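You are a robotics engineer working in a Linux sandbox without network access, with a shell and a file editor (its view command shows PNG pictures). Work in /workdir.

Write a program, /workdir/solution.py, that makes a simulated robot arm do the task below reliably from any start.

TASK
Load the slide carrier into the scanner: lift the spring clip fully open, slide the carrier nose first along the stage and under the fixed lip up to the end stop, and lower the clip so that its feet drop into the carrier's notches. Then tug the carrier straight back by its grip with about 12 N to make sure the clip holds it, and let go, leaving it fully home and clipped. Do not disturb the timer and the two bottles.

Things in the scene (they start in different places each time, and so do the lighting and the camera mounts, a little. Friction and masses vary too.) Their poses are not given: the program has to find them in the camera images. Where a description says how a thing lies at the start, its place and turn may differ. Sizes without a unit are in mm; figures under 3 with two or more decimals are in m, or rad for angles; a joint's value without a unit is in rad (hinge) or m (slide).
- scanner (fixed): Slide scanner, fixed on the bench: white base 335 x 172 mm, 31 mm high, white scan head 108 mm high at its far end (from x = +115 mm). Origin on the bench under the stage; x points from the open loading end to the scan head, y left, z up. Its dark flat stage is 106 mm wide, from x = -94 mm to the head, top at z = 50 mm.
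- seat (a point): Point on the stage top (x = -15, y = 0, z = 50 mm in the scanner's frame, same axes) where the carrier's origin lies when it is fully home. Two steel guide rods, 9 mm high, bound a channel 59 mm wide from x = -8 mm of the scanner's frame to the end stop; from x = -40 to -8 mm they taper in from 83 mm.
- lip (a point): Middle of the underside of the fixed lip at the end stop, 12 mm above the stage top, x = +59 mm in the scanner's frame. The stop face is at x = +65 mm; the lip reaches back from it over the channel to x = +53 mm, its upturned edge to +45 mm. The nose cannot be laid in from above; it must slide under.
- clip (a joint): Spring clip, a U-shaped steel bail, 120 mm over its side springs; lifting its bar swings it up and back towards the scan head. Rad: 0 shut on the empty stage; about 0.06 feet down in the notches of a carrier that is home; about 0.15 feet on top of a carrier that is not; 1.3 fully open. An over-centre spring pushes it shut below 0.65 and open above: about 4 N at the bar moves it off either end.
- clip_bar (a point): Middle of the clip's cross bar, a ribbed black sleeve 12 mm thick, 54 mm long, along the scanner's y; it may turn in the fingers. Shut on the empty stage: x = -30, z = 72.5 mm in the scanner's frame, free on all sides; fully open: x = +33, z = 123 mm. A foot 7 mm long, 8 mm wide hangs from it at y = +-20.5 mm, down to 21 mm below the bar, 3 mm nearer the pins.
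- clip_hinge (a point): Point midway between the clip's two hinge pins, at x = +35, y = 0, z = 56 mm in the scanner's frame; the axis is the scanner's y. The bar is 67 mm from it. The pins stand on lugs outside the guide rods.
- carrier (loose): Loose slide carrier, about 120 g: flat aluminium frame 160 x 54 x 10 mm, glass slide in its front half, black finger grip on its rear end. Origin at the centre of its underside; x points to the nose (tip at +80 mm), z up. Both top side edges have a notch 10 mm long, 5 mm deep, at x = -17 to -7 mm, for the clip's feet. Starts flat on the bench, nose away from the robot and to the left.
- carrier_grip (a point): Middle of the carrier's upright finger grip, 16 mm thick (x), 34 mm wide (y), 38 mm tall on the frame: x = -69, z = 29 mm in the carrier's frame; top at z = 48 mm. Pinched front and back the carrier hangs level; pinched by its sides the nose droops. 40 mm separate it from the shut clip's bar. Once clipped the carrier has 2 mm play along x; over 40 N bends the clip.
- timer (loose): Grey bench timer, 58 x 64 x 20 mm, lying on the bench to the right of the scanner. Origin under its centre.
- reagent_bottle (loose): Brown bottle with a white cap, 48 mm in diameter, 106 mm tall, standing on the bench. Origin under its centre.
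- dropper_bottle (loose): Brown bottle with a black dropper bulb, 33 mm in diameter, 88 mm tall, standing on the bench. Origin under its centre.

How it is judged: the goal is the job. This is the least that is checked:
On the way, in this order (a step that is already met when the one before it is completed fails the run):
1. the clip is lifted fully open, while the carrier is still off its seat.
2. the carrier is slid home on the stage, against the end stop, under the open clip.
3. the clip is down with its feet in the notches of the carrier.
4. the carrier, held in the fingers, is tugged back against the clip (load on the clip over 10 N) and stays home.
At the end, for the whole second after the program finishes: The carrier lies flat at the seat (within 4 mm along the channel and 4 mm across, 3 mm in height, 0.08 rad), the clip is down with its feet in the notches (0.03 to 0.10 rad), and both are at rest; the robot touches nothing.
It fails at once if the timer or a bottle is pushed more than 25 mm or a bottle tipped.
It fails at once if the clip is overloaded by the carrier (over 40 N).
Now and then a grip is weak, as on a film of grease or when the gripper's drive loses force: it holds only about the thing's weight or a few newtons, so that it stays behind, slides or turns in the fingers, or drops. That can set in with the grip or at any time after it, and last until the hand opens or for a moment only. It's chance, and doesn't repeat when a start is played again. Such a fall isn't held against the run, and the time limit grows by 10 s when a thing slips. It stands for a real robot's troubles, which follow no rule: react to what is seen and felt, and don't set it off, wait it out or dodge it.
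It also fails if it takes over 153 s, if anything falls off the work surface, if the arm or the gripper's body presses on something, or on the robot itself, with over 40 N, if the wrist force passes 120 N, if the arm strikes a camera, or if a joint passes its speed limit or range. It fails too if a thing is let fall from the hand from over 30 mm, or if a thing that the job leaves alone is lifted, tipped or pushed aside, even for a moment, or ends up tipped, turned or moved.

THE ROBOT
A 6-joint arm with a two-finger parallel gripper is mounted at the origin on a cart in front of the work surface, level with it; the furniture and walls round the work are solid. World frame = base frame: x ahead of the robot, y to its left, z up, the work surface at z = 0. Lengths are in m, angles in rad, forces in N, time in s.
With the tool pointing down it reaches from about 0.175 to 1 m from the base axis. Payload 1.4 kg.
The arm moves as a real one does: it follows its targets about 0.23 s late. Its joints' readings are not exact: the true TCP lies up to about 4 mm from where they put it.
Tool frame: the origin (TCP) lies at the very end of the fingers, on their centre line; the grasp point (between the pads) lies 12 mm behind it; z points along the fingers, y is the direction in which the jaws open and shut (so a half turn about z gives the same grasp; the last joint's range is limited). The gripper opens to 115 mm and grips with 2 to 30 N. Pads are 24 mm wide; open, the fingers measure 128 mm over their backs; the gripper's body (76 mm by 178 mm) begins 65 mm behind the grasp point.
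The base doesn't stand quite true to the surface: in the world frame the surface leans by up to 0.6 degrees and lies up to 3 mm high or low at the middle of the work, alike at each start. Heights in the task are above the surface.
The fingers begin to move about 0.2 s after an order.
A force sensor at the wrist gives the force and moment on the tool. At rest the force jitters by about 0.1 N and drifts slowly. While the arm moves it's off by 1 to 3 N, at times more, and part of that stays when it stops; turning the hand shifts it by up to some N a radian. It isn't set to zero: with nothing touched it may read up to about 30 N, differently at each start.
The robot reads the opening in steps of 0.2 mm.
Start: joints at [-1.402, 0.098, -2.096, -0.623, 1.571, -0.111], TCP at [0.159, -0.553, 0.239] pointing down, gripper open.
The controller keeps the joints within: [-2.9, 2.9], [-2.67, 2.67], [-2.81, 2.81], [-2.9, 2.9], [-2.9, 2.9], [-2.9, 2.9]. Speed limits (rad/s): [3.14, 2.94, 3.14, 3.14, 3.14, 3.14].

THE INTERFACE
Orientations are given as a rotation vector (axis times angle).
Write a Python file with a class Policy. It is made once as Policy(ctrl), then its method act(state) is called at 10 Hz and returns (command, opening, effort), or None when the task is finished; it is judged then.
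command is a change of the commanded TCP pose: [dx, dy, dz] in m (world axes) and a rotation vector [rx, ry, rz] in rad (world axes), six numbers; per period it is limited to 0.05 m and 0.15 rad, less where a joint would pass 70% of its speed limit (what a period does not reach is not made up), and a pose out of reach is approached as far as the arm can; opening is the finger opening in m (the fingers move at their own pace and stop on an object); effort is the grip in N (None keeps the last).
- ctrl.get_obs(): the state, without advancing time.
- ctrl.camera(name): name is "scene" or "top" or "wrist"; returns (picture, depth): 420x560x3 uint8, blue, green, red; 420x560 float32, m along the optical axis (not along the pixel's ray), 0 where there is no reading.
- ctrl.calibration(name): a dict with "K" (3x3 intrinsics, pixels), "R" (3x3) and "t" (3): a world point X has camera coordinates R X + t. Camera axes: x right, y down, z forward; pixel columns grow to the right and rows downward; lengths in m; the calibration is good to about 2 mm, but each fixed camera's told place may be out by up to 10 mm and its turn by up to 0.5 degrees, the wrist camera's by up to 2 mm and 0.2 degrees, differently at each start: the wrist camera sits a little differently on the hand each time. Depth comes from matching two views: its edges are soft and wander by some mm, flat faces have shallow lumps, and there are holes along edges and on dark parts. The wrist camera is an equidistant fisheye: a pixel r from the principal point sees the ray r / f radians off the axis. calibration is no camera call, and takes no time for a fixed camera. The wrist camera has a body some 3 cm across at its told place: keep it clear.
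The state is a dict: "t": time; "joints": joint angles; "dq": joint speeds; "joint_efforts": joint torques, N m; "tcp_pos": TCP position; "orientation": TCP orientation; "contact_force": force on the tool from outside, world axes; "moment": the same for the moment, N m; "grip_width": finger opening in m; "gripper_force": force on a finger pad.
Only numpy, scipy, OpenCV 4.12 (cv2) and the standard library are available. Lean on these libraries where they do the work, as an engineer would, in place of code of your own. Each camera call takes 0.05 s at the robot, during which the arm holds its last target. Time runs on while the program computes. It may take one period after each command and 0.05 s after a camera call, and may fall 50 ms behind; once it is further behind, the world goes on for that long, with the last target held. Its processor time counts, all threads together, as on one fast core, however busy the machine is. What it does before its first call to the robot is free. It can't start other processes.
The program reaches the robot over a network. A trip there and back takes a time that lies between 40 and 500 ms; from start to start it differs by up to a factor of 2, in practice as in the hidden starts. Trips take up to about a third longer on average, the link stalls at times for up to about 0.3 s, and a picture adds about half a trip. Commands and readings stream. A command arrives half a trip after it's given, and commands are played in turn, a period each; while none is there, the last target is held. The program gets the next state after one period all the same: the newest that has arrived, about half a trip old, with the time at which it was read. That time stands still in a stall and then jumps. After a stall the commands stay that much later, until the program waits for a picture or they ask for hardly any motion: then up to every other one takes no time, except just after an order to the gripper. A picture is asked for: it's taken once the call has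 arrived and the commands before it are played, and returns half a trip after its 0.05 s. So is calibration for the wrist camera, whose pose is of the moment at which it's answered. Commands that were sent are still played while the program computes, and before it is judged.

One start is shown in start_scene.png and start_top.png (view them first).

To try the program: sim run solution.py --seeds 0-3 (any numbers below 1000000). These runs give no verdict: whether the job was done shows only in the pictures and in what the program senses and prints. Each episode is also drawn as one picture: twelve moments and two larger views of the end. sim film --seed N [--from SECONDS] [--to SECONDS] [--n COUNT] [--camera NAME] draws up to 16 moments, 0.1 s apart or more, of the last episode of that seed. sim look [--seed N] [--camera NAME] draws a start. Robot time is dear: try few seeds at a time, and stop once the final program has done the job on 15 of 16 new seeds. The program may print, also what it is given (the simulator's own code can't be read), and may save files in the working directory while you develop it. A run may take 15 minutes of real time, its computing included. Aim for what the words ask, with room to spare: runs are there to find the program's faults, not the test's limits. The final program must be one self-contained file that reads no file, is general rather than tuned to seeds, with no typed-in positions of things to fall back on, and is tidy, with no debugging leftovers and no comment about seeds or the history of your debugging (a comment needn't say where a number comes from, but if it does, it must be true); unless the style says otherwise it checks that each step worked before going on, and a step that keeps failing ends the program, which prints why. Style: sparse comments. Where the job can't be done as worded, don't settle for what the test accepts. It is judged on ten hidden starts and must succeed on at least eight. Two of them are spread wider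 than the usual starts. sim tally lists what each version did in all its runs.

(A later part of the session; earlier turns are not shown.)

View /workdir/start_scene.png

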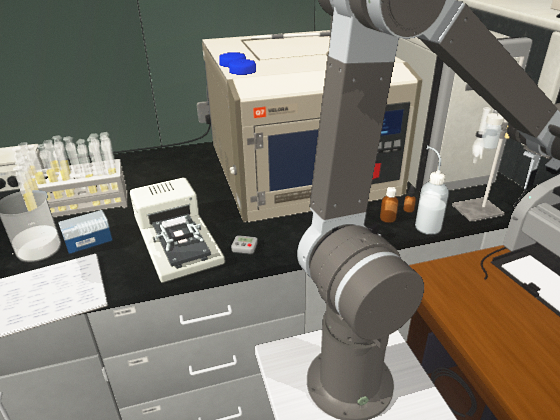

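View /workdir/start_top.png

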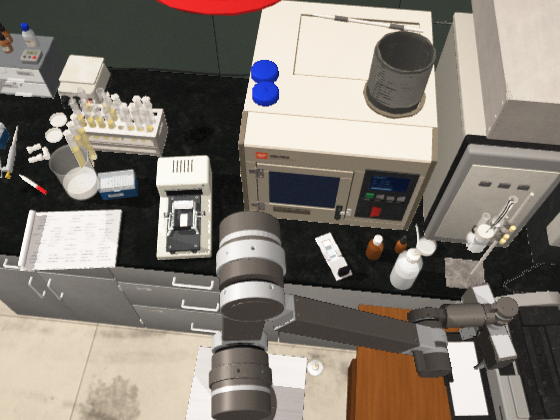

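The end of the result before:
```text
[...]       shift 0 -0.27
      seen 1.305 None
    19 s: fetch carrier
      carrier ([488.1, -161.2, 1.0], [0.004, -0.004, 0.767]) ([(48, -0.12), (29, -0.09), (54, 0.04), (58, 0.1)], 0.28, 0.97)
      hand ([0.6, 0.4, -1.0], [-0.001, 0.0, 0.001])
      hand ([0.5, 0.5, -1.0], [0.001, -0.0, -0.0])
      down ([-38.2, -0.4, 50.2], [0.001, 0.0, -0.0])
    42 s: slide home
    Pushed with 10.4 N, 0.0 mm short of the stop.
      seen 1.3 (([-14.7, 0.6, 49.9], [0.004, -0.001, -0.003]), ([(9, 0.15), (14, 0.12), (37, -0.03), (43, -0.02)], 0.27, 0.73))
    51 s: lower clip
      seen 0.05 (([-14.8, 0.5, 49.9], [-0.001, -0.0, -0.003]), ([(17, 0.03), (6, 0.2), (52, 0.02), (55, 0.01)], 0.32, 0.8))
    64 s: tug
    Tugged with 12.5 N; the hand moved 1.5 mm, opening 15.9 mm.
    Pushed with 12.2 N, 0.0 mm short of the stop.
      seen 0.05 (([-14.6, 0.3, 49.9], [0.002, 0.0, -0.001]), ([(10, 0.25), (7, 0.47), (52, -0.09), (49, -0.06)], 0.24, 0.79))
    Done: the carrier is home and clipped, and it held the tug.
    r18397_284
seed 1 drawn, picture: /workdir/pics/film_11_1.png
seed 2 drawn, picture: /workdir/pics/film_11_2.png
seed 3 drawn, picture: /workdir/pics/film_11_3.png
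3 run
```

```bash
cd /workdir; python3 vw.py r18397_282; python3 lg.py r18397_282 2 9-14.5 24-29.5 61.5-68 73-83| cut -c1-120;  python3 lg.py r18397_283 2 10-16 | cut -c1-120; python3 lg.py r18397_284 2 9.5-16 | cut -c1-120
```

View /workdir/pics/v.png

```text
--
9.03 [ -28.9    0.0   64.5] [ -28.8   -0.1   64.7] F [   0.0    0.0    0.0] w 0 20.4 g 0.0
9.25 [ -28.9    0.0   64.5] [ -30.0   -0.0   64.1] F [ -14.0   -1.5   15.8] w 0 11.7 g 10.0
9.43 [ -28.9    0.0   64.5] [ -30.0   -0.0   64.1] F [ -14.4   -1.5   15.8] w 0 11.7 g 10.0
9.63 [ -28.6    0.0   66.8] [ -30.0   -0.0   64.1] F [ -14.0   -1.5   15.7] w 0 11.7 g 10.0
9.84 [ -26.8    0.0   72.7] [ -30.0   -0.1   64.1] F [ -14.3   -1.6   16.0] w 0 11.7 g 10.0
10.06 [ -23.1    0.0   79.8] [ -30.0   -0.1   64.1] F [ -14.3   -1.6   15.9] w 0 11.7 g 10.0
10.23 [ -18.5    0.0   86.3] [ -30.0   -0.1   64.2] F [  -7.5   -0.2    7.6] w 0 11.7 g 10.0
10.46 [ -13.0   -0.0   92.1] [ -29.6   -0.1   66.6] F [   1.8    2.2   -6.1] w 0 11.7 g 10.0
10.65 [  -6.8    0.0   97.1] [ -27.4   -0.1   73.3] F [  -5.2    1.0   -3.2] w 0 11.7 g 10.0
10.86 [  -0.0   -0.0  101.3] [ -24.5   -0.1   80.0] F [ -14.6    0.6    3.4] w 0 11.7 g 10.0
10.99 [   7.2   -0.0  104.6] [ -22.4   -0.0   83.8] F [ -19.9   -1.5    7.9] w 0 12.0 g 10.0
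11.23 [  14.8   -0.0  107.0] [ -14.9    0.0   91.8] F [ -20.1   -2.3   12.1] w 0 16.9 g 10.0
11.43 [  22.7    0.0  108.3] [  -7.4    0.0   98.0] F [ -20.6   -3.8   15.3] w 0 21.9 g 10.0
11.62 [  29.1   -0.0  108.9] [   0.6    0.0  103.8] F [ -20.5   -4.9   20.6] w 0 26.4 g 10.0
11.85 [  31.5    0.0  109.0] [  11.2    0.3  108.8] F [  -3.6   -0.1    7.8] w 0 11.7 g 10.0
12.03 [  31.5    0.0  109.0] [  17.4    0.2  110.3] F [  -0.5    0.4    4.3] w 0 11.7 g 10.0
12.25 [  31.5    0.0  109.0] [  25.1    0.2  111.1] F [   0.2    1.5    5.1] w 0 11.7 g 10.0
12.45 [  31.5    0.0  109.0] [  30.5    0.1  111.2] F [   1.4    1.2    5.5] w 0 11.7 g 10.0
12.65 [  31.5    0.0  109.0] [  32.6    0.1  111.1] F [   1.8    1.6    5.3] w 0 11.7 g 10.0
12.82 [  31.5    0.0  109.0] [  33.0    0.1  111.1] F [   1.6    1.8    5.2] w 0 11.7 g 10.0
13.02 [  31.5    0.0  109.0] [  33.2    0.1  111.1] F [   1.6    1.4    5.1] w 0 11.7 g 10.0
13.19 [  31.5    0.0  109.0] [  33.2    0.1  111.1] F [   1.5    1.5    4.9] w 0 11.7 g 10.0
13.47 [  31.5    0.0  109.0] [  33.2    0.1  111.1] F [   1.7    1.5    5.3] w 34 11.7 g 10.0
13.66 [  31.5    0.0  109.0] [  33.2    0.1  111.1] F [   1.5    1.6    5.1] w 34 11.7 g 10.0
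13.74 [  31.5    0.0  109.0] [  33.2    0.1  111.1] F [   1.7    1.3    5.3] w 34 11.7 g 10.0
14.02 [  31.5    0.0  109.0] [  33.2    0.1  111.1] F [   1.5    1.5    4.9] w 34 11.7 g 10.0
14.26 [  31.5    0.0  114.0] [  31.2   -0.4  108.5] F [  -0.3   -0.1    0.1] w 34 32.9 g 0.0
14.43 [  31.7    0.3  139.0] [  31.1   -0.4  108.5] F [   0.1    0.2   -0.2] w 34 33.9 g 0.0
--
24.02 [-180.3 -378.7   39.1] [-183.2 -373.7   74.4] F [   0.0    0.0    0.0] w 36 36.1 g 0.0
24.18 [-180.3 -378.7   26.6] [-181.0 -377.2   69.7] F [  -0.7   -0.4    1.3] w 36 36.1 g 0.0
24.34 [-180.4 -378.7   20.9] [-179.9 -378.4   63.7] F [  -0.2   -1.8    0.9] w 36 36.1 g 0.0
24.50 [-180.4 -378.7   20.6] [-180.0 -378.6   53.3] F [   0.7   -0.9    0.4] w 36 36.1 g 0.0
24.70 [-180.4 -378.7   20.6] [-180.3 -378.7   39.1] F [  -0.3    0.4    0.3] w 36 36.1 g 0.0
25.00 [-180.4 -378.7   20.6] [-180.6 -378.8   24.3] F [  -0.1   -0.8    0.3] w 36 36.1 g 0.0
25.20 [-180.4 -378.7   20.6] [-180.3 -378.9   21.9] F [  -0.3   -0.5    0.5] w 36 36.1 g 0.0
25.41 [-180.4 -378.7   20.6] [-180.2 -379.0   21.4] F [  -0.4   -0.4    0.5] w 0 36.1 g 0.0
25.62 [-180.4 -378.7   20.6] [-180.3 -379.0   21.0] F [  -0.3   -0.2    0.5] w 0 36.1 g 0.0
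25.82 [-180.4 -378.7   20.6] [-180.3 -378.9   20.8] F [  -0.4   -0.6    0.7] w 0 36.1 g 0.0
25.98 [-180.4 -378.7   20.6] [-180.4 -378.9   20.8] F [  -0.3   -0.2    0.3] w 0 36.1 g 0.0
26.14 [-180.4 -378.7   20.6] [-180.4 -378.9   20.7] F [  -0.3   -0.5    0.5] w 0 18.7 g 0.0
26.38 [-180.4 -378.7   20.6] [-180.4 -378.9   20.7] F [  -0.6   -0.2    1.0] w 0 15.9 g 11.2
26.57 [-180.4 -378.7   20.6] [-180.4 -378.9   20.7] F [  -0.3   -0.3    0.8] w 0 15.9 g 6.6
26.73 [-180.3 -378.6   33.0] [-180.4 -378.9   20.7] F [  -0.4   -0.2    0.7] w 0 15.9 g 6.6
27.01 [-180.2 -378.5   42.6] [-180.4 -378.9   20.7] F [  -0.4   -0.1    0.8] w 0 15.9 g 6.6
27.20 [-180.2 -378.5   42.6] [-180.4 -378.9   20.7] F [  -0.2   -0.3    0.5] w 0 15.9 g 6.6
27.37 [-180.2 -378.5   42.6] [-180.3 -378.9   22.9] F [  -0.7   -0.5    0.0] w 0 15.9 g 6.6
27.61 [-180.2 -378.5   42.6] [-180.0 -378.9   35.0] F [  -0.2   -0.0    0.5] w 0 15.9 g 6.6
27.76 [-180.2 -378.5   42.6] [-179.3 -379.2   41.4] F [  -0.8   -0.7    0.2] w 0 15.9 g 6.6
28.61 [-180.2 -378.5   40.4] [-180.4 -378.5   42.6] F [  -0.4   -0.7    0.1] w 0 15.9 g 6.6
28.77 [-180.3 -378.6   35.1] [-180.3 -378.5   42.6] F [  -0.6   -0.7   -0.2] w 0 15.9 g 6.6
29.01 [-180.3 -378.7   29.1] [-180.3 -378.5   42.6] F [  -0.4   -0.3   -0.0] w 0 15.9 g 6.0
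29.12 [-180.3 -378.7   24.9] [-180.0 -378.7   42.6] F [  -1.1    0.1    4.2] w 0 15.9 g 6.0
29.40 [-180.3 -378.7   23.6] [-178.6 -379.9   39.4] F [  -3.0   -0.4   12.1] w 0 15.9 g 6.0
--
61.52 [  33.5   -0.0  110.0] [  33.5   -0.1  111.9] F [   0.0    0.0    0.0] w 34 34.1 g 0.0
61.70 [  33.5   -0.0  110.0] [  33.6   -0.1  110.9] F [  -0.2    0.2    0.2] w 0 34.1 g 0.0
61.92 [  33.5   -0.0  110.0] [  33.6   -0.1  110.5] F [  -0.0    0.8    0.3] w 0 34.1 g 0.0
62.08 [  33.5   -0.0  110.0] [  33.6   -0.1  110.3] F [  -0.2    0.4    0.4] w 0 34.1 g 0.0
62.34 [  33.5   -0.0  110.0] [  33.5   -0.1  110.2] F [  -0.2    0.5    0.3] w 0 32.1 g 0.0
62.46 [  33.5   -0.0  110.0] [  33.5   -0.1  110.2] F [  -0.0    0.4    0.2] w 0 16.7 g 0.0
62.73 [  33.5   -0.0  110.0] [  33.5   -0.1  110.2] F [  -0.2    0.4    0.4] w 0 11.7 g 10.0
62.92 [  32.4    0.0  110.0] [  33.5   -0.1  110.2] F [  -0.2    0.3    0.4] w 0 11.7 g 10.0
63.11 [  26.8   -0.0  109.4] [  33.5   -0.1  110.2] F [   0.0    0.4    0.3] w 0 11.7 g 10.0
63.33 [  18.0   -0.0  107.6] [  33.5   -0.1  110.2] F [  -0.1    0.3    0.4] w 0 11.7 g 10.0
63.42 [   9.5   -0.0  104.8] [  33.5   -0.1  110.2] F [  -0.1    0.5    0.3] w 0 11.7 g 10.0
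63.73 [   1.5    0.0  100.8] [  30.7   -0.2  110.2] F [   5.0    3.0    2.4] w 0 11.7 g 10.0
63.85 [  -6.0   -0.0   95.8] [  27.1   -0.1  110.2] F [   4.6    3.0    3.4] w 0 11.7 g 10.0
64.12 [ -12.7   -0.0   89.9] [  15.0   -0.1  107.0] F [   2.2    3.1    5.3] w 0 11.7 g 10.0
64.28 [ -16.7   -0.0   85.6] [   7.3   -0.1  103.4] F [   2.3    2.4    3.1] w 0 11.7 g 10.0
64.53 [ -17.6   -0.0   84.6] [  -2.6   -0.2   97.7] F [   1.6    2.3    1.4] w 0 11.7 g 10.0
64.73 [ -17.6   -0.0   84.6] [  -9.4   -0.2   93.0] F [   3.9    2.7   -2.0] w 0 11.7 g 10.0
64.92 [ -17.6   -0.0   84.6] [ -14.2   -0.2   88.6] F [   0.5    1.5    1.3] w 0 11.7 g 10.0
65.10 [ -17.6   -0.0   84.6] [ -16.9   -0.2   85.6] F [  -0.1    1.0    1.0] w 0 11.7 g 10.0
65.32 [ -18.7    0.0   83.1] [ -17.4   -0.2   84.9] F [   0.6    1.1   -0.1] w 0 11.7 g 10.0
65.44 [ -21.2    0.0   79.5] [ -17.4   -0.2   84.9] F [   0.6    1.0   -0.1] w 0 11.7 g 10.0
65.73 [ -23.8    0.0   75.2] [ -17.6   -0.2   84.7] F [   0.7    1.0   -0.1] w 0 11.7 g 10.0
65.93 [ -26.0    0.0   70.7] [ -18.0   -0.2   84.1] F [   0.6    0.2   -0.1] w 0 11.7 g 10.0
66.13 [ -27.6    0.0   66.9] [ -19.7   -0.2   81.7] F [  -0.4    0.1   -0.1] w 0 11.7 g 10.0
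66.30 [ -28.3   -0.0   65.3] [ -22.0   -0.2   78.4] F [  -0.2    0.4   -0.0] w 0 11.7 g 10.0
66.52 [ -28.3   -0.0   65.3] [ -24.4   -0.2   74.0] F [   0.8   -0.3   -0.6] w 0 11.7 g 10.0
66.73 [ -28.3   -0.0   65.3] [ -26.9   -0.2   69.2] F [  -1.2    0.2   -0.5] w 0 11.7 g 10.0
66.92 [ -28.3   -0.0   65.3] [ -28.1   -0.2   66.4] F [  -1.8   -0.9   -1.0] w 0 11.7 g 10.0
67.13 [ -28.3   -0.0   65.3] [ -28.4   -0.2   65.4] F [  -2.6   -0.8   -0.7] w 34 11.7 g 10.0
67.33 [ -28.3   -0.0   65.3] [ -28.5   -0.2   65.3] F [  -3.2   -1.0   -0.5] w 34 11.7 g 10.0
67.53 [ -28.3   -0.0   65.3] [ -28.5   -0.2   65.2] F [  -3.6   -1.0   -0.5] w 34 11.7 g 10.0
67.72 [ -28.3   -0.0   65.3] [ -27.9    0.1   65.7] F [   0.1    0.6    0.2] w 34 18.2 g 0.0
67.93 [ -28.2    0.0   70.3] [ -27.6    0.2   65.9] F [   0.1    0.3    0.2] w 34 33.6 g 0.0
--
73.02 [ -84.0    0.5   68.3] [ -82.7    1.4  113.9] F [   0.0    0.0    0.0] w 36 36.1 g 0.0
73.34 [ -84.0    0.5   68.0] [ -83.9    0.6   92.6] F [   0.6    0.1    0.2] w 36 36.1 g 0.0
73.49 [ -84.0    0.5   68.0] [ -84.2    0.4   83.3] F [   0.4   -0.5   -0.2] w 36 36.1 g 0.0
73.69 [ -84.0    0.5   68.0] [ -84.0    0.4   74.4] F [  -0.2   -0.4    0.1] w 36 36.1 g 0.0
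73.92 [ -84.0    0.5   68.0] [ -84.0    0.3   69.3] F [  -0.4   -0.4    0.1] w 36 36.1 g 0.0
74.13 [ -84.0    0.5   68.0] [ -83.8    0.4   68.8] F [  -0.2   -0.4    0.0] w 36 36.1 g 0.0
74.33 [ -84.0    0.5   68.0] [ -83.8    0.4   68.4] F [   0.1   -0.5    0.1] w 36 36.1 g 0.0
74.51 [ -84.0    0.5   68.0] [ -83.9    0.4   68.2] F [  -0.1   -0.4    0.1] w 36 36.1 g 0.0
74.67 [ -84.0    0.5   68.0] [ -84.0    0.3   68.1] F [  -0.2   -0.4    0.1] w 0 36.1 g 0.0
74.93 [ -84.0    0.5   68.0] [ -84.0    0.3   68.1] F [   0.0   -0.4    0.1] w 0 36.1 g 0.0
75.12 [ -84.0    0.5   68.0] [ -84.0    0.3   68.1] F [  -0.1   -0.6    0.2] w 0 36.1 g 0.0
75.31 [ -84.0    0.5   68.0] [ -84.0    0.3   68.1] F [  -0.0   -0.3    0.2] w 0 36.1 g 0.0
75.49 [ -84.0    0.5   68.0] [ -84.0    0.3   68.1] F [  -0.2   -0.5    0.2] w 0 26.1 g 0.0
75.72 [ -84.0    0.5   68.0] [ -84.2    0.4   68.1] F [  -2.9   -0.4    4.7] w 0 15.9 g 25.0
75.92 [ -84.6    0.5   68.0] [ -84.1    0.5   68.1] F [  -3.1   -0.6    4.7] w 0 15.9 g 25.0
76.12 [ -85.7    0.5   68.0] [ -84.1    0.4   68.1] F [  -3.0   -0.5    4.7] w 0 15.9 g 25.0
76.32 [ -85.7    0.5   68.0] [ -84.1    0.4   68.1] F [  -3.2   -0.3    4.6] w 0 15.9 g 25.0
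76.54 [ -85.7    0.5   68.0] [ -84.2    0.4   68.1] F [   0.2   -0.1    2.3] w 0 15.9 g 25.0
76.73 [ -85.7    0.5   68.0] [ -84.4    0.4   68.1] F [   3.5   -0.2    1.6] w 0 15.9 g 25.0
76.92 [ -85.7    0.5   68.0] [ -85.2    0.3   68.1] F [   3.7   -0.3    1.2] w 0 15.9 g 25.0
77.04 [ -85.7    0.5   68.0] [ -85.5    0.3   68.1] F [   4.5   -0.1   -0.4] w 0 15.9 g 25.0
77.30 [ -85.7    0.5   68.0] [ -85.5    0.3   68.1] F [   5.6   -0.2   -2.0] w 0 15.9 g 25.0
77.42 [ -86.3    0.5   68.0] [ -85.5    0.3   68.1] F [   5.6   -0.2   -2.1] w 0 15.9 g 25.0
77.72 [ -86.4    0.5   68.0] [ -85.5    0.3   68.1] F [   5.8   -0.3   -2.1] w 0 15.9 g 25.0
77.93 [ -86.4    0.5   68.0] [ -85.5    0.3   68.1] F [   5.8   -0.2   -2.2] w 0 15.9 g 25.0
78.12 [ -86.4    0.5   68.0] [ -85.5    0.3   68.1] F [   7.1    0.4   -3.6] w 0 15.9 g 25.0
78.29 [ -86.4    0.5   68.0] [ -85.6    0.3   68.1] F [   9.8    1.0   -5.5] w 0 15.9 g 25.0
78.53 [ -86.4    0.5   68.0] [ -85.6    0.3   68.3] F [  10.1    0.8   -5.4] w 0 15.9 g 25.0
78.72 [ -86.4    0.5   68.0] [ -85.6    0.3   68.3] F [  10.0    0.6   -5.3] w 0 15.9 g 25.0
78.93 [ -86.6    0.5   68.0] [ -85.6    0.3   68.3] F [  10.1    0.4   -5.2] w 0 15.9 g 25.0
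79.09 [ -86.6    0.5   68.0] [ -85.6    0.3   68.3] F [  10.0    0.7   -5.4] w 0 15.9 g 25.0
79.22 [ -86.6    0.5   68.0] [ -85.6    0.3   68.3] F [  10.1    0.9   -5.5] w 0 15.9 g 25.0
79.54 [ -86.6    0.5   68.0] [ -85.6    0.3   68.3] F [  10.1    0.9   -5.4] w 0 15.9 g 25.0
79.73 [ -86.6    0.5   68.0] [ -85.6    0.3   68.4] F [  10.5    0.8   -5.6] w 0 15.9 g 25.0
79.93 [ -86.6    0.5   68.0] [ -85.6    0.3   68.4] F [  10.7    0.9   -5.3] w 0 15.9 g 25.0
80.12 [ -86.6    0.5   68.0] [ -85.6    0.3   68.4] F [  10.6    0.6   -5.3] w 0 15.9 g 25.0
80.30 [ -86.8    0.5   68.0] [ -85.6    0.3   68.4] F [  10.8    0.6   -5.4] w 0 15.9 g 25.0
80.50 [ -86.8    0.5   68.0] [ -85.6    0.3   68.4] F [  10.8    0.8   -5.5] w 0 15.9 g 25.0
80.72 [ -86.8    0.5   68.0] [ -85.6    0.3   68.4] F [  10.6    0.9   -5.4] w 0 15.9 g 25.0
80.90 [ -86.8    0.5   68.0] [ -85.6    0.3   68.5] F [  10.9    1.2   -5.6] w 0 15.9 g 25.0
81.11 [ -86.8    0.5   68.0] [ -85.6    0.3   68.5] F [  11.0    0.9   -5.5] w 0 15.9 g 25.0
81.32 [ -86.8    0.5   68.0] [ -85.6    0.3   68.5] F [  11.1    0.9   -5.5] w 0 15.9 g 25.0
81.49 [ -86.8    0.5   68.0] [ -85.6    0.3   68.5] F [  10.9    1.1   -5.3] w 0 15.9 g 25.0
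81.74 [ -86.9    0.5   68.0] [ -85.6    0.3   68.5] F [  11.1    1.1   -5.5] w 0 15.9 g 25.0
81.92 [ -86.9    0.5   68.0] [ -85.6    0.3   68.5] F [  10.9    1.1   -5.4] w 0 15.9 g 25.0
82.14 [ -86.9    0.5   68.0] [ -85.6    0.3   68.5] F [  11.2    1.0   -5.7] w 0 15.9 g 25.0
82.33 [ -86.9    0.5   68.0] [ -85.6    0.3   68.5] F [  11.5    1.0   -5.6] w 0 15.9 g 25.0
82.53 [ -86.9    0.5   68.0] [ -85.6    0.3   68.6] F [  11.7    0.8   -5.6] w 0 15.9 g 25.0
82.62 [ -86.9    0.5   68.0] [ -85.6    0.3   68.6] F [  11.5    0.6   -5.4] w 0 15.9 g 25.0
82.92 [ -86.9    0.5   68.0] [ -85.6    0.3   68.6] F [  11.4    0.9   -5.4] w 0 15.9 g 25.0
--
10.03 [ -31.1    0.0   64.5] [ -31.1   -0.1   64.6] F [   0.0    0.0    0.0] w 0 34.1 g 0.0
10.23 [ -31.1    0.0   64.5] [ -31.1   -0.1   64.6] F [  -0.1   -0.1   -0.4] w 0 29.6 g 0.0
10.42 [ -31.1    0.0   64.5] [ -29.9   -0.2   65.1] F [   7.5    2.8   -7.5] w 0 11.7 g 10.0
10.65 [ -31.1    0.0   64.5] [ -30.0   -0.2   64.8] F [   7.6    3.2   -6.7] w 0 11.7 g 10.0
10.78 [ -29.8    0.0   66.8] [ -30.0   -0.2   64.8] F [   7.5    3.4   -6.7] w 0 11.7 g 10.0
10.97 [ -26.8   -0.0   72.8] [ -30.0   -0.2   64.8] F [   7.8    3.2   -6.6] w 0 11.7 g 10.0
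11.07 [ -23.1   -0.0   79.8] [ -30.0   -0.2   64.8] F [   7.4    3.1   -6.7] w 0 11.7 g 10.0
11.45 [ -18.5   -0.0   86.3] [ -30.0   -0.2   64.8] F [   7.5    3.1   -6.8] w 0 11.7 g 10.0
11.62 [ -13.0   -0.0   92.1] [ -30.0   -0.2   65.0] F [   6.5    4.8   -6.9] w 0 11.7 g 10.0
11.80 [  -6.8    0.0   97.1] [ -29.1   -0.3   68.0] F [   3.4    5.2   -7.3] w 0 11.7 g 10.0
12.04 [  -0.0   -0.0  101.3] [ -26.6   -0.2   75.3] F [  -5.7    3.2   -3.1] w 0 11.7 g 10.0
12.25 [   7.2    0.0  104.6] [ -23.6   -0.2   81.9] F [ -14.0    0.1    3.3] w 0 11.7 g 10.0
12.45 [  14.8   -0.0  107.0] [ -19.6   -0.1   87.4] F [ -19.6   -3.0    9.2] w 0 13.4 g 10.0
12.62 [  22.7   -0.0  108.4] [ -13.7   -0.0   92.7] F [ -19.7   -5.2   12.2] w 0 18.2 g 10.0
12.80 [  29.1   -0.0  108.9] [  -7.2   -0.0   97.4] F [ -19.5   -5.3   15.2] w 0 23.4 g 10.0
12.99 [  31.5   -0.0  109.0] [   0.4    0.0  102.0] F [ -19.5   -8.2   18.7] w 0 30.1 g 10.0
13.15 [  31.5   -0.0  109.0] [   7.5    0.6  106.4] F [  -7.3    0.3    8.2] w 0 25.6 g 3.9
13.43 [  31.5   -0.0  109.0] [  21.5    0.4  109.8] F [  -0.5    1.1    3.7] w 0 11.7 g 10.0
13.64 [  31.5   -0.0  109.0] [  28.2    0.4  110.2] F [   1.2    1.2    4.5] w 0 11.7 g 10.0
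13.84 [  31.5   -0.0  109.0] [  31.4    0.4  110.2] F [   1.7    1.7    4.7] w 0 11.7 g 10.0
14.05 [  31.5   -0.0  109.0] [  32.2    0.4  110.2] F [   2.1    2.2    5.1] w 0 11.7 g 10.0
14.22 [  31.5   -0.0  109.0] [  32.3    0.4  110.2] F [   1.7    1.8    5.0] w 0 11.7 g 10.0
14.43 [  31.5   -0.0  109.0] [  32.3    0.4  110.2] F [   1.7    2.0    4.9] w 0 11.7 g 10.0
14.61 [  31.5   -0.0  109.0] [  32.3    0.4  110.2] F [   1.7    2.0    5.0] w 34 11.7 g 10.0
14.83 [  31.5   -0.0  109.0] [  32.3    0.4  110.2] F [   1.6    2.0    4.9] w 34 11.7 g 10.0
15.03 [  31.5   -0.0  109.0] [  32.4    0.4  110.2] F [   1.5    2.1    4.8] w 34 11.7 g 10.0
15.15 [  31.5   -0.0  109.0] [  32.4    0.4  110.2] F [   1.5    2.1    5.1] w 34 11.7 g 10.0
15.32 [  31.5   -0.0  109.0] [  32.4    0.4  110.2] F [   1.7    2.2    5.1] w 34 11.7 g 10.0
15.54 [  31.5   -0.0  109.0] [  31.4   -0.4  108.9] F [  -0.1   -0.1   -0.6] w 34 21.7 g 0.0
15.83 [  31.5    0.1  124.0] [  30.7   -0.8  107.8] F [   0.2    0.0   -0.2] w 34 33.9 g 0.0
--
9.57 [ -30.3    0.0   64.5] [ -30.3   -0.1   64.6] F [   0.0    0.0    0.0] w 0 34.1 g 0.0
9.78 [ -30.3    0.0   64.5] [ -30.3   -0.1   64.6] F [  -0.1    0.1   -0.1] w 0 25.4 g 0.0
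9.97 [ -30.3    0.0   64.5] [ -30.0   -0.2   64.6] F [   3.0    1.3   -1.7] w 0 11.7 g 10.0
10.13 [ -30.3    0.0   64.5] [ -30.0   -0.1   64.6] F [   2.7    1.1   -1.3] w 0 11.7 g 10.0
10.37 [ -29.2   -0.0   67.2] [ -30.0   -0.2   64.6] F [   2.8    1.3   -1.8] w 0 11.7 g 10.0
10.53 [ -26.5   -0.0   73.5] [ -30.0   -0.1   64.6] F [   2.9    1.3   -1.7] w 0 11.7 g 10.0
10.72 [ -22.6   -0.0   80.5] [ -30.0   -0.2   64.6] F [   3.1    1.1   -1.8] w 0 11.7 g 10.0
10.93 [ -17.9    0.0   86.9] [ -30.0   -0.1   64.6] F [   3.0    1.2   -1.6] w 0 11.7 g 10.0
11.13 [ -12.4    0.0   92.7] [ -29.9   -0.2   65.2] F [   6.9    3.6   -7.7] w 0 11.7 g 10.0
11.31 [  -6.1   -0.0   97.6] [ -29.0   -0.2   68.5] F [   4.3    3.7   -7.7] w 0 11.7 g 10.0
11.55 [   0.7   -0.0  101.7] [ -26.3   -0.2   76.1] F [  -7.3    1.4   -1.9] w 0 11.7 g 10.0
11.69 [   8.0   -0.0  104.9] [ -24.1   -0.1   80.8] F [ -14.3   -0.2    3.0] w 0 11.7 g 10.0
11.82 [  15.7   -0.0  107.2] [ -22.0   -0.1   84.5] F [ -19.9   -2.0    7.3] w 0 12.2 g 10.0
12.12 [  23.5    0.0  108.4] [ -12.3   -0.0   93.8] F [ -19.7   -4.0   13.3] w 0 19.2 g 10.0
12.36 [  29.5   -0.0  108.9] [  -2.8    0.0  101.0] F [ -19.5   -5.9   17.5] w 0 25.6 g 10.0
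12.57 [  31.5    0.0  109.0] [   7.9    0.4  107.3] F [  -2.8    0.2    4.2] w 0 11.7 g 10.0
12.77 [  31.5    0.0  109.0] [  15.9    0.4  109.5] F [  -1.1    0.6    4.0] w 0 11.7 g 10.0
12.86 [  31.5    0.0  109.0] [  19.4    0.4  110.1] F [  -1.1    0.8    5.2] w 0 11.7 g 10.0
13.05 [  31.5    0.0  109.0] [  25.8    0.4  110.7] F [   0.7    1.4    5.2] w 0 11.7 g 10.0
13.32 [  31.5    0.0  109.0] [  31.5    0.4  110.7] F [   1.5    2.2    5.1] w 0 11.7 g 10.0
13.54 [  31.5    0.0  109.0] [  32.5    0.4  110.7] F [   1.5    2.2    4.8] w 0 11.7 g 10.0
13.74 [  31.5    0.0  109.0] [  32.7    0.4  110.7] F [   1.9    2.2    4.9] w 0 11.7 g 10.0
13.93 [  31.5    0.0  109.0] [  32.7    0.3  110.7] F [   1.8    2.2    4.8] w 0 11.7 g 10.0
14.18 [  31.5    0.0  109.0] [  32.7    0.3  110.7] F [   1.9    2.1    4.9] w 34 11.7 g 10.0
14.38 [  31.5    0.0  109.0] [  32.7    0.4  110.7] F [   1.7    2.5    4.8] w 34 11.7 g 10.0
14.57 [  31.5    0.0  109.0] [  32.7    0.4  110.7] F [   1.9    2.3    4.6] w 34 11.7 g 10.0
14.72 [  31.5    0.0  109.0] [  32.7    0.3  110.7] F [   1.8    2.3    4.8] w 34 11.7 g 10.0
14.93 [  31.5    0.0  109.0] [  32.0   -0.1  109.7] F [  -0.4   -0.1   -0.6] w 34 18.2 g 0.0
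15.16 [  31.5    0.0  114.0] [  30.8   -0.8  107.9] F [   0.0   -0.0   -0.2] w 34 33.9 g 0.0
15.28 [  31.7    0.3  139.0] [  30.8   -0.8  107.9] F [  -0.1    0.1   -0.3] w 34 33.9 g 0.0
15.48 [  31.8    0.4  154.5] [  30.8   -0.7  107.9] F [  -0.0    0.2   -0.4] w 34 34.1 g 0.0
15.72 [  28.1    3.7  154.8] [  30.8   -0.7  107.9] F [  -0.1   -0.0   -0.5] w 34 34.1 g 0.0
15.91 [   9.4   20.4  154.9] [  29.9   -1.0  110.0] F [   0.1    0.1   -1.1] w 34 34.1 g 0.0
```

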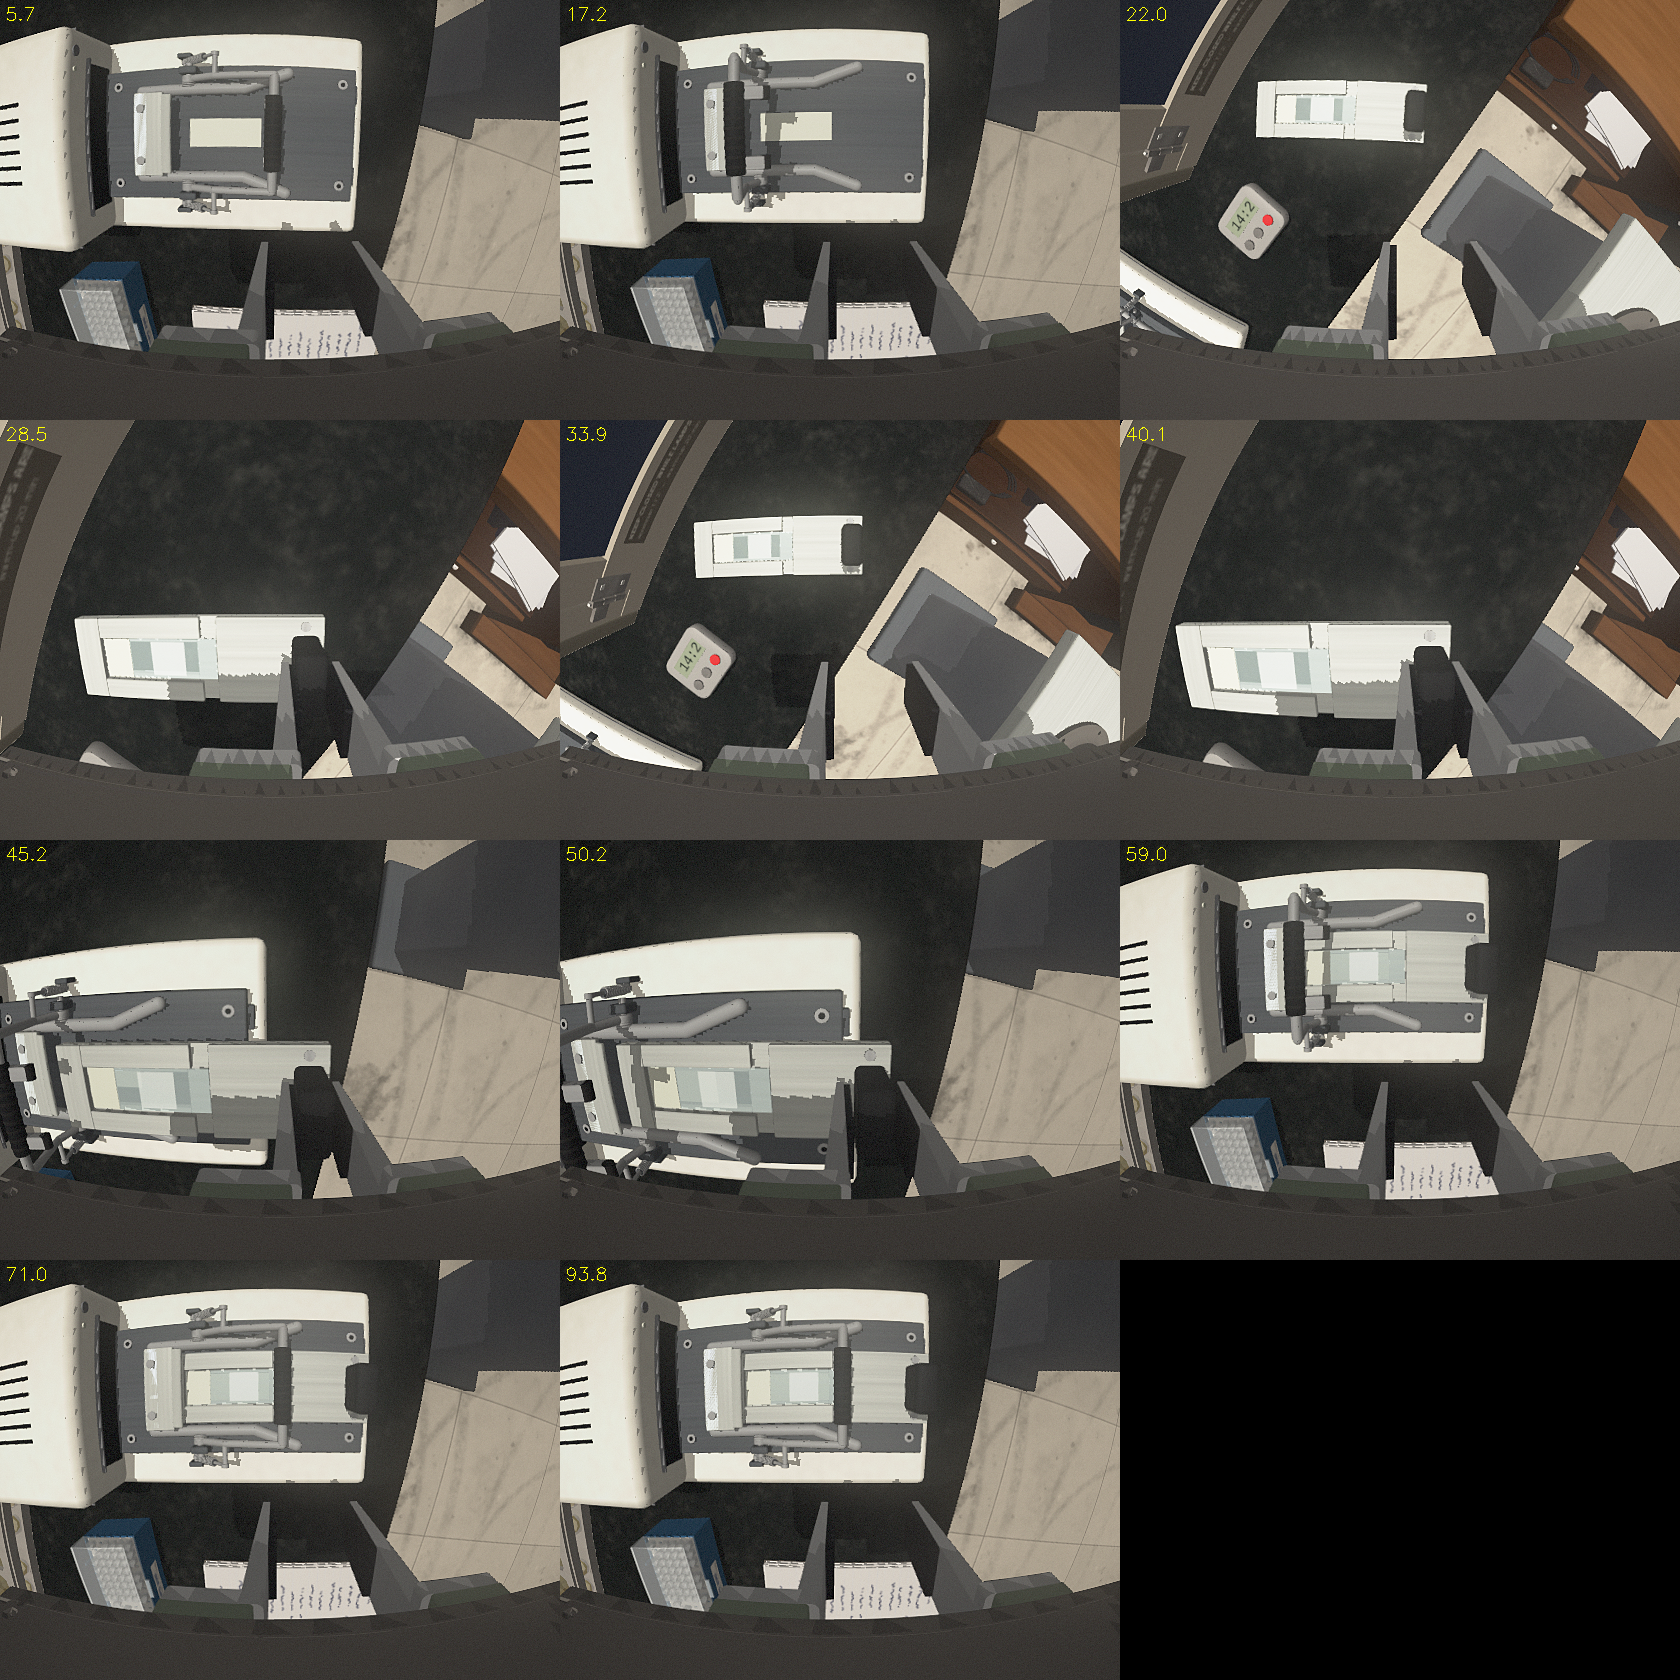

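```bash
cd /workdir; python3 - <<'E'
s=open('p1.py').read()
s=s.replace("((79, -22), (79, 22), (1, 0))","((79.5, -22), (79.5, 22), (1, 0))")
s=s.replace("TUG = 12.5                     # N","TUG = 12                       # N on the clip").replace("STIFFNESS = 11                 # N/mm, a little over the arm's own","STIFFNESS = 8                  # N/mm, roughly the arm's")
open('p1.py','w').write(s)
s=open('p2.py').read()
s=s.replace('''                self.centre_on_fingers(view)
''','').replace('''    def centre_on_fingers(self, view):
        pass

    def shift_camera(self, x=0, y=0):
        """Correct the wrist camera's mount, and the scanner pose that rests on it, in tool axes."""
        self.mount = shift(x, y) @ self.mount
        self.scanner = self.scanner @ shift(-y, -x)

''','').replace('''            self.shift_camera(y=-error)
''','''            self.scanner = self.scanner @ shift(x=error)
            self.mount = shift(y=-error) @ self.mount
''')
s=s.replace("yield from self.pinch(10)","yield from self.pinch(7)")
s=s.replace('''    def swing(self, angles, depths, speed):
        path = [self.bar_hand(*at) for at in np.linspace(*zip(angles, depths), 16)]''','''    def swing(self, start, stop, depth, speed):
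        path = [self.bar_hand(angle, depth) for angle in np.linspace(start, stop, 16)]''')
s=s.replace("yield from self.pinch_bar(start, 8)","yield from self.pinch_bar(start, 10)").replace('''            # The turning bar rolls up one pad, so the fingers are let sink round it.
            yield from self.swing((start, 1.27), (8, 14), 40)''','''            yield from self.swing(start, 1.27, 10, speed=40)''')
s=s.replace('''        for angles, speed in (((1.3, 0.42), 45), ((0.42, 0.09), 25)):
            if self.holds_bar():
                yield from self.swing(angles, (13, 13), speed)''','''        if self.holds_bar():
            yield from self.swing(1.3, 0.42, 13, speed=45)
        if self.holds_bar():
            yield from self.swing(0.42, 0.09, 13, speed=25)''')
s=s.replace('''            print("The carrier does not lie flat in the channel.")
            yield from self.open(36)
''','''            print("The carrier is not seen lying flat in the channel.")
            yield from self.open(36)
            yield from self.inspect(self.guess, looks=1)
''').replace('''    def inspect(self, expected):''','''    def inspect(self, expected, looks=3):''').replace("        for _ in range(3):\n            view = yield from self.look_from","        for _ in range(looks):\n            view = yield from self.look_from")
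s=s.replace('''            yield from self.move(self.target @ shift(y=step), speed=6, ease=1)''','''            # A little downward too, because the arm deflects upward as it pulls.
            yield from self.move(self.target @ shift(y=step, z=0.15 * step), speed=6, ease=1)''')
s=s.replace('''lacking = TUG + np.clip(0.4 * (press + 5), 0, 2.5) - pull
            if lacking < 0.5:''','''lacking = TUG + 1.5 + np.clip(0.4 * (press + 5), 0, 1.5) - pull
            if lacking < 0.8:''').replace("np.clip(lacking / STIFFNESS, 0.15, 0.9)","np.clip(lacking / STIFFNESS, 0.3, 1)")
s=s.replace('''                T[2, 3] = np.median((view.cloud[view.valid][:, 2])[
                    inside(local(T, view.cloud[view.valid]), STAGE_FACE[1][0])]) - STAGE_Z * MM
''','')
open('p2.py','w').write(s)
s=open('devtail.py').read()
a=s.index("    def centre_on_fingers");b=s.index("    def inspect")
s=s[:a]+s[b:]
s=s.replace("def inspect(s,e):","def inspect(s,e,**k):").replace("super().inspect(e)","super().inspect(e,**k)").replace("(sh(inv(s.scanner)@s.carrier),DEBUG[-1])","(sh(inv(s.scanner)@s.carrier),[n for n,_ in DEBUG[-1][0]])")
s=s.replace("print('  carrier',sh(r[0]),DEBUG[-1])","p=local(r[0],r[1].cloud[r[1].valid]);p=p[p[:,2]>85];d=np.hypot(np.maximum(abs(p[:,0]+69)-89,0),np.maximum(abs(p[:,1])-38,0));print('  carrier',sh(r[0]),'scanner',sh(s.scanner),'clear',np.sort(d)[20].round())")
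s=s.replace("            s.dumped=1\n","""            s.dumped=1
            F=np.array([l[0]['contact_force'] for l in s.log]);F=np.linalg.norm(F-F[0],axis=1);t=np.array([l[0]['t'] for l in s.log])
            print('  F per 5 s',[int(F[(t>=a)&(t<a+5)].max()) for a in np.arange(0,t[-1],5) if ((t>=a)&(t<a+5)).any()])
""")
open('devtail.py','w').write(s)
E
cat p1.py p2.py devtail.py > dev.py; sim run dev.py --seeds 4-9
```

```text
seed 4: ran (77.46 s, 0.91 s of it while the program computed)
  peaks (forces smoothed over 0.04 s; joint_speed as a share of its limit): {'wrist_N': 21.57, 'joint_speed': 0.44}
  printed:
    6 s: open clip
      seen 1.31 None
    17 s: fetch carrier
      carrier ([477.8, -50.7, -0.6], [0.002, -0.006, 0.66]) scanner ([535.1, 246.8, 0.7], [0.01, -0.005, -0.146]) clear 77.0
      hand ([0.3, 0.0, -1.2], [0.003, 0.001, 0.003])
      hand ([0.1, 0.1, -1.2], [0.001, 0.001, 0.002])
      down ([-37.8, -0.3, 50.0], [0.001, 0.001, 0.002])
    38 s: slide home
    Pushed with 10.6 N, 0.1 mm short of the stop.
      seen 1.31 (([-14.3, 0.6, 49.9], [0.002, -0.001, -0.0]), [24, 17, 45, 41])
    47 s: lower clip
      seen 0.05 (([-14.5, 0.7, 49.8], [0.0, -0.0, -0.003]), [24, 19, 54, 55])
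    59 s: tug
    Tugged with 13.5 N; the hand moved 1.6 mm, opening 15.9 mm.
    Pushed with 12.2 N, 0.1 mm short of the stop.
      seen 0.05 (([-14.4, 0.9, 49.8], [0.001, 0.001, -0.001]), [24, 13, 51, 55])
    Done: the carrier is home and clipped, and it held the tug.
      F per 5 s [3, 6, 18, 2, 1, 2, 3, 2, 15, 1, 6, 3, 5, 14, 21, 0]
    r18590_401
seed 5: ran (82.86 s, 1.17 s of it while the program computed)
  peaks (forces smoothed over 0.04 s; joint_speed as a share of its limit): {'wrist_N': 21.36, 'joint_speed': 0.41}
  printed:
    6 s: open clip
      seen 1.305 None
    18 s: fetch carrier
      carrier ([481.4, -224.3, -2.3], [-0.001, -0.003, 0.567]) scanner ([571.7, 304.0, 0.7], [0.008, -0.004, -0.073]) clear 70.0
      hand ([0.9, 0.3, -0.4], [0.002, 0.001, -0.001])
      hand ([1.0, 0.3, -0.4], [0.001, 0.001, 0.0])
      down ([-38.2, -0.1, 50.4], [0.001, 0.0, -0.002])
    42 s: slide home
    Pushed with 10.9 N, 0.1 mm short of the stop.
      seen 1.31 (([-14.5, 0.3, 49.9], [0.003, 0.001, 0.001]), [14, 17, 47, 45])
    51 s: lower clip
      seen 0.055 (([-14.8, 0.3, 50.0], [-0.0, 0.001, -0.001]), [18, 11, 53, 55])
    64 s: tug
    Tugged with 13.8 N; the hand moved 1.7 mm, opening 15.9 mm.
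    Pushed with 11.9 N, 0.1 mm short of the stop.
      seen 0.055 (([-14.8, 0.3, 49.9], [0.001, 0.0, -0.002]), [19, 14, 54, 56])
    Done: the carrier is home and clipped, and it held the tug.
      F per 5 s [3, 10, 20, 1, 3, 3, 2, 2, 1, 16, 1, 5, 3, 4, 14, 18, 0]
    r18590_405
seed 6: ran (80.69 s, 0.88 s of it while the program computed)
  peaks (forces smoothed over 0.04 s; joint_speed as a share of its limit): {'wrist_N': 19.84, 'joint_speed': 0.39}
  printed:
    6 s: open clip
      seen 1.31 None
    17 s: fetch carrier
      carrier ([494.0, -222.5, 0.3], [0.001, -0.004, 0.781]) scanner ([505.3, 249.0, 2.9], [0.011, -0.006, -0.04]) clear 37.0
      hand ([0.2, 0.5, -0.4], [0.002, 0.0, 0.003])
      hand ([0.5, 0.3, -0.4], [-0.0, 0.0, 0.001])
      down ([-38.1, 0.1, 50.4], [-0.002, 0.001, 0.001])
    40 s: slide home
    Pushed with 9.6 N, 0.1 mm short of the stop.
      seen 1.31 (([-14.9, -0.1, 50.0], [-0.0, 0.0, 0.002]), [14, 3, 42, 44])
    49 s: lower clip
      seen 0.055 (([-15.1, 0.0, 50.0], [-0.002, 0.0, 0.003]), [15, 9, 58, 57])
    61 s: tug
    Tugged with 13.5 N; the hand moved 1.7 mm, opening 15.9 mm.
    Pushed with 11.7 N, 0.1 mm short of the stop.
      seen 0.055 (([-15.3, 0.3, 49.9], [-0.002, -0.0, 0.003]), [9, 6, 52, 57])
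    Done: the carrier is home and clipped, and it held the tug.
      F per 5 s [3, 9, 19, 2, 2, 2, 3, 1, 13, 13, 5, 4, 1, 11, 16, 16]
    r18591_407
seed 7: ran (76.98 s, 0.89 s of it while the program computed)
  peaks (forces smoothed over 0.04 s; joint_speed as a share of its limit): {'wrist_N': 29.59, 'joint_speed': 0.42}
  printed:
    6 s: open clip
      seen 1.305 None
    17 s: fetch carrier
      carrier ([543.4, 14.5, -0.1], [-0.0, -0.002, 1.462]) scanner ([588.3, 250.2, 1.6], [0.01, -0.004, -0.093]) clear 9.0
      hand ([0.6, 0.5, -0.3], [0.0, 0.0, 0.001])
      hand ([0.8, 0.6, -0.3], [0.001, 0.001, 0.0])
      down ([-38.2, -0.1, 50.5], [0.0, 0.0, 0.002])
    38 s: slide home
    Pushed with 11.2 N, 0.1 mm short of the stop.
      seen 1.305 (([-14.8, 0.4, 50.0], [0.001, -0.001, 0.002]), [14, 14, 40, 48])
    47 s: lower clip
      seen 0.05 (([-14.3, 0.4, 49.9], [0.003, -0.0, -0.001]), [7, 20, 52, 54])
    59 s: tug
    Tugged with 13.8 N; the hand moved 1.6 mm, opening 15.9 mm.
    Pushed with 12.1 N, 0.1 mm short of the stop.
      seen 0.055 (([-14.8, 0.7, 49.9], [0.001, 0.001, -0.002]), [19, 10, 53, 55])
    Done: the carrier is home and clipped, and it held the tug.
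      F per 5 s [3, 3, 20, 1, 2, 2, 2, 2, 15, 1, 6, 3, 4, 14, 29]
    r18591_406
seed 8: ran (81.65 s, 0.81 s of it while the program computed)
  peaks (forces smoothed over 0.04 s; joint_speed as a share of its limit): {'wrist_N': 29.46, 'joint_speed': 0.37}
  printed:
    6 s: open clip
      seen 1.3 None
    18 s: fetch carrier
      carrier ([509.9, -170.8, -0.4], [0.0, -0.003, 0.761]) scanner ([599.2, 281.7, 2.3], [0.008, -0.005, 0.105]) clear 43.0
      hand ([0.0, 0.5, -0.6], [0.0, 0.002, -0.004])
      hand ([0.3, 0.5, -0.6], [0.0, 0.002, -0.003])
      down ([-38.3, -0.1, 50.2], [0.001, 0.001, 0.002])
    41 s: slide home
    Pushed with 11.8 N, 0.1 mm short of the stop.
      seen 1.305 (([-15.2, 0.0, 50.0], [0.002, 0.0, -0.005]), [14, 11, 43, 45])
    50 s: lower clip
      seen 0.05 (([-15.2, 0.1, 50.0], [0.003, 0.001, -0.004]), [15, 11, 52, 56])
    63 s: tug
    Tugged with 14.2 N; the hand moved 1.6 mm, opening 15.9 mm.
    Pushed with 11.9 N, 0.1 mm short of the stop.
      seen 0.05 (([-15.0, -0.1, 50.0], [0.001, 0.0, 0.0]), [8, 12, 55, 57])
    Done: the carrier is home and clipped, and it held the tug.
      F per 5 s [4, 8, 20, 1, 3, 1, 2, 1, 1, 17, 5, 6, 1, 10, 15, 29]
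    r18661_435
seed 9: ran (84.13 s, 0.94 s of it while the program computed)
  peaks (forces smoothed over 0.04 s; joint_speed as a share of its limit): {'wrist_N': 28.45, 'joint_speed': 0.43}
  printed:
    6 s: open clip
      seen 1.31 None
    18 s: fetch carrier
      carrier ([529.7, -77.8, 1.2], [-0.002, -0.002, 1.387]) scanner ([556.2, 333.6, 3.7], [0.007, -0.005, 0.106]) clear 23.0
      hand ([0.6, 0.4, -1.3], [-0.002, 0.002, -0.0])
      hand ([0.6, 0.4, -1.2], [-0.003, 0.002, 0.001])
      down ([-38.0, -0.3, 49.7], [-0.0, 0.0, 0.001])
    42 s: slide home
    Pushed with 12.1 N, 0.3 mm short of the stop.
      seen 1.31 (([-14.5, 0.3, 49.9], [0.001, -0.0, -0.0]), [25, 11, 44, 47])
    52 s: lower clip
      seen 0.05 (([-14.7, 0.1, 49.9], [-0.003, 0.001, -0.002]), [25, 11, 56, 55])
    65 s: tug
    Tugged with 13.8 N; the hand moved 1.8 mm, opening 15.9 mm.
    Pushed with 12.0 N, 0.2 mm short of the stop.
      seen 0.05 (([-14.5, 0.3, 49.9], [0.0, -0.001, -0.002]), [22, 12, 55, 58])
    Done: the carrier is home and clipped, and it held the tug.
      F per 5 s [2, 2, 21, 1, 2, 1, 3, 2, 1, 21, 1, 6, 4, 9, 14, 29, 2]
    r18662_438
seed 4 drawn, picture: /workdir/pics/film_17_4.png
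seed 5 drawn, picture: /workdir/pics/film_17_5.png
seed 6 drawn, picture: /workdir/pics/film_17_6.png
seed 7 drawn, picture: /workdir/pics/film_17_7.png
seed 8 drawn, picture: /workdir/pics/film_17_8.png
seed 9 drawn, picture: /workdir/pics/film_17_9.png
6 run
```

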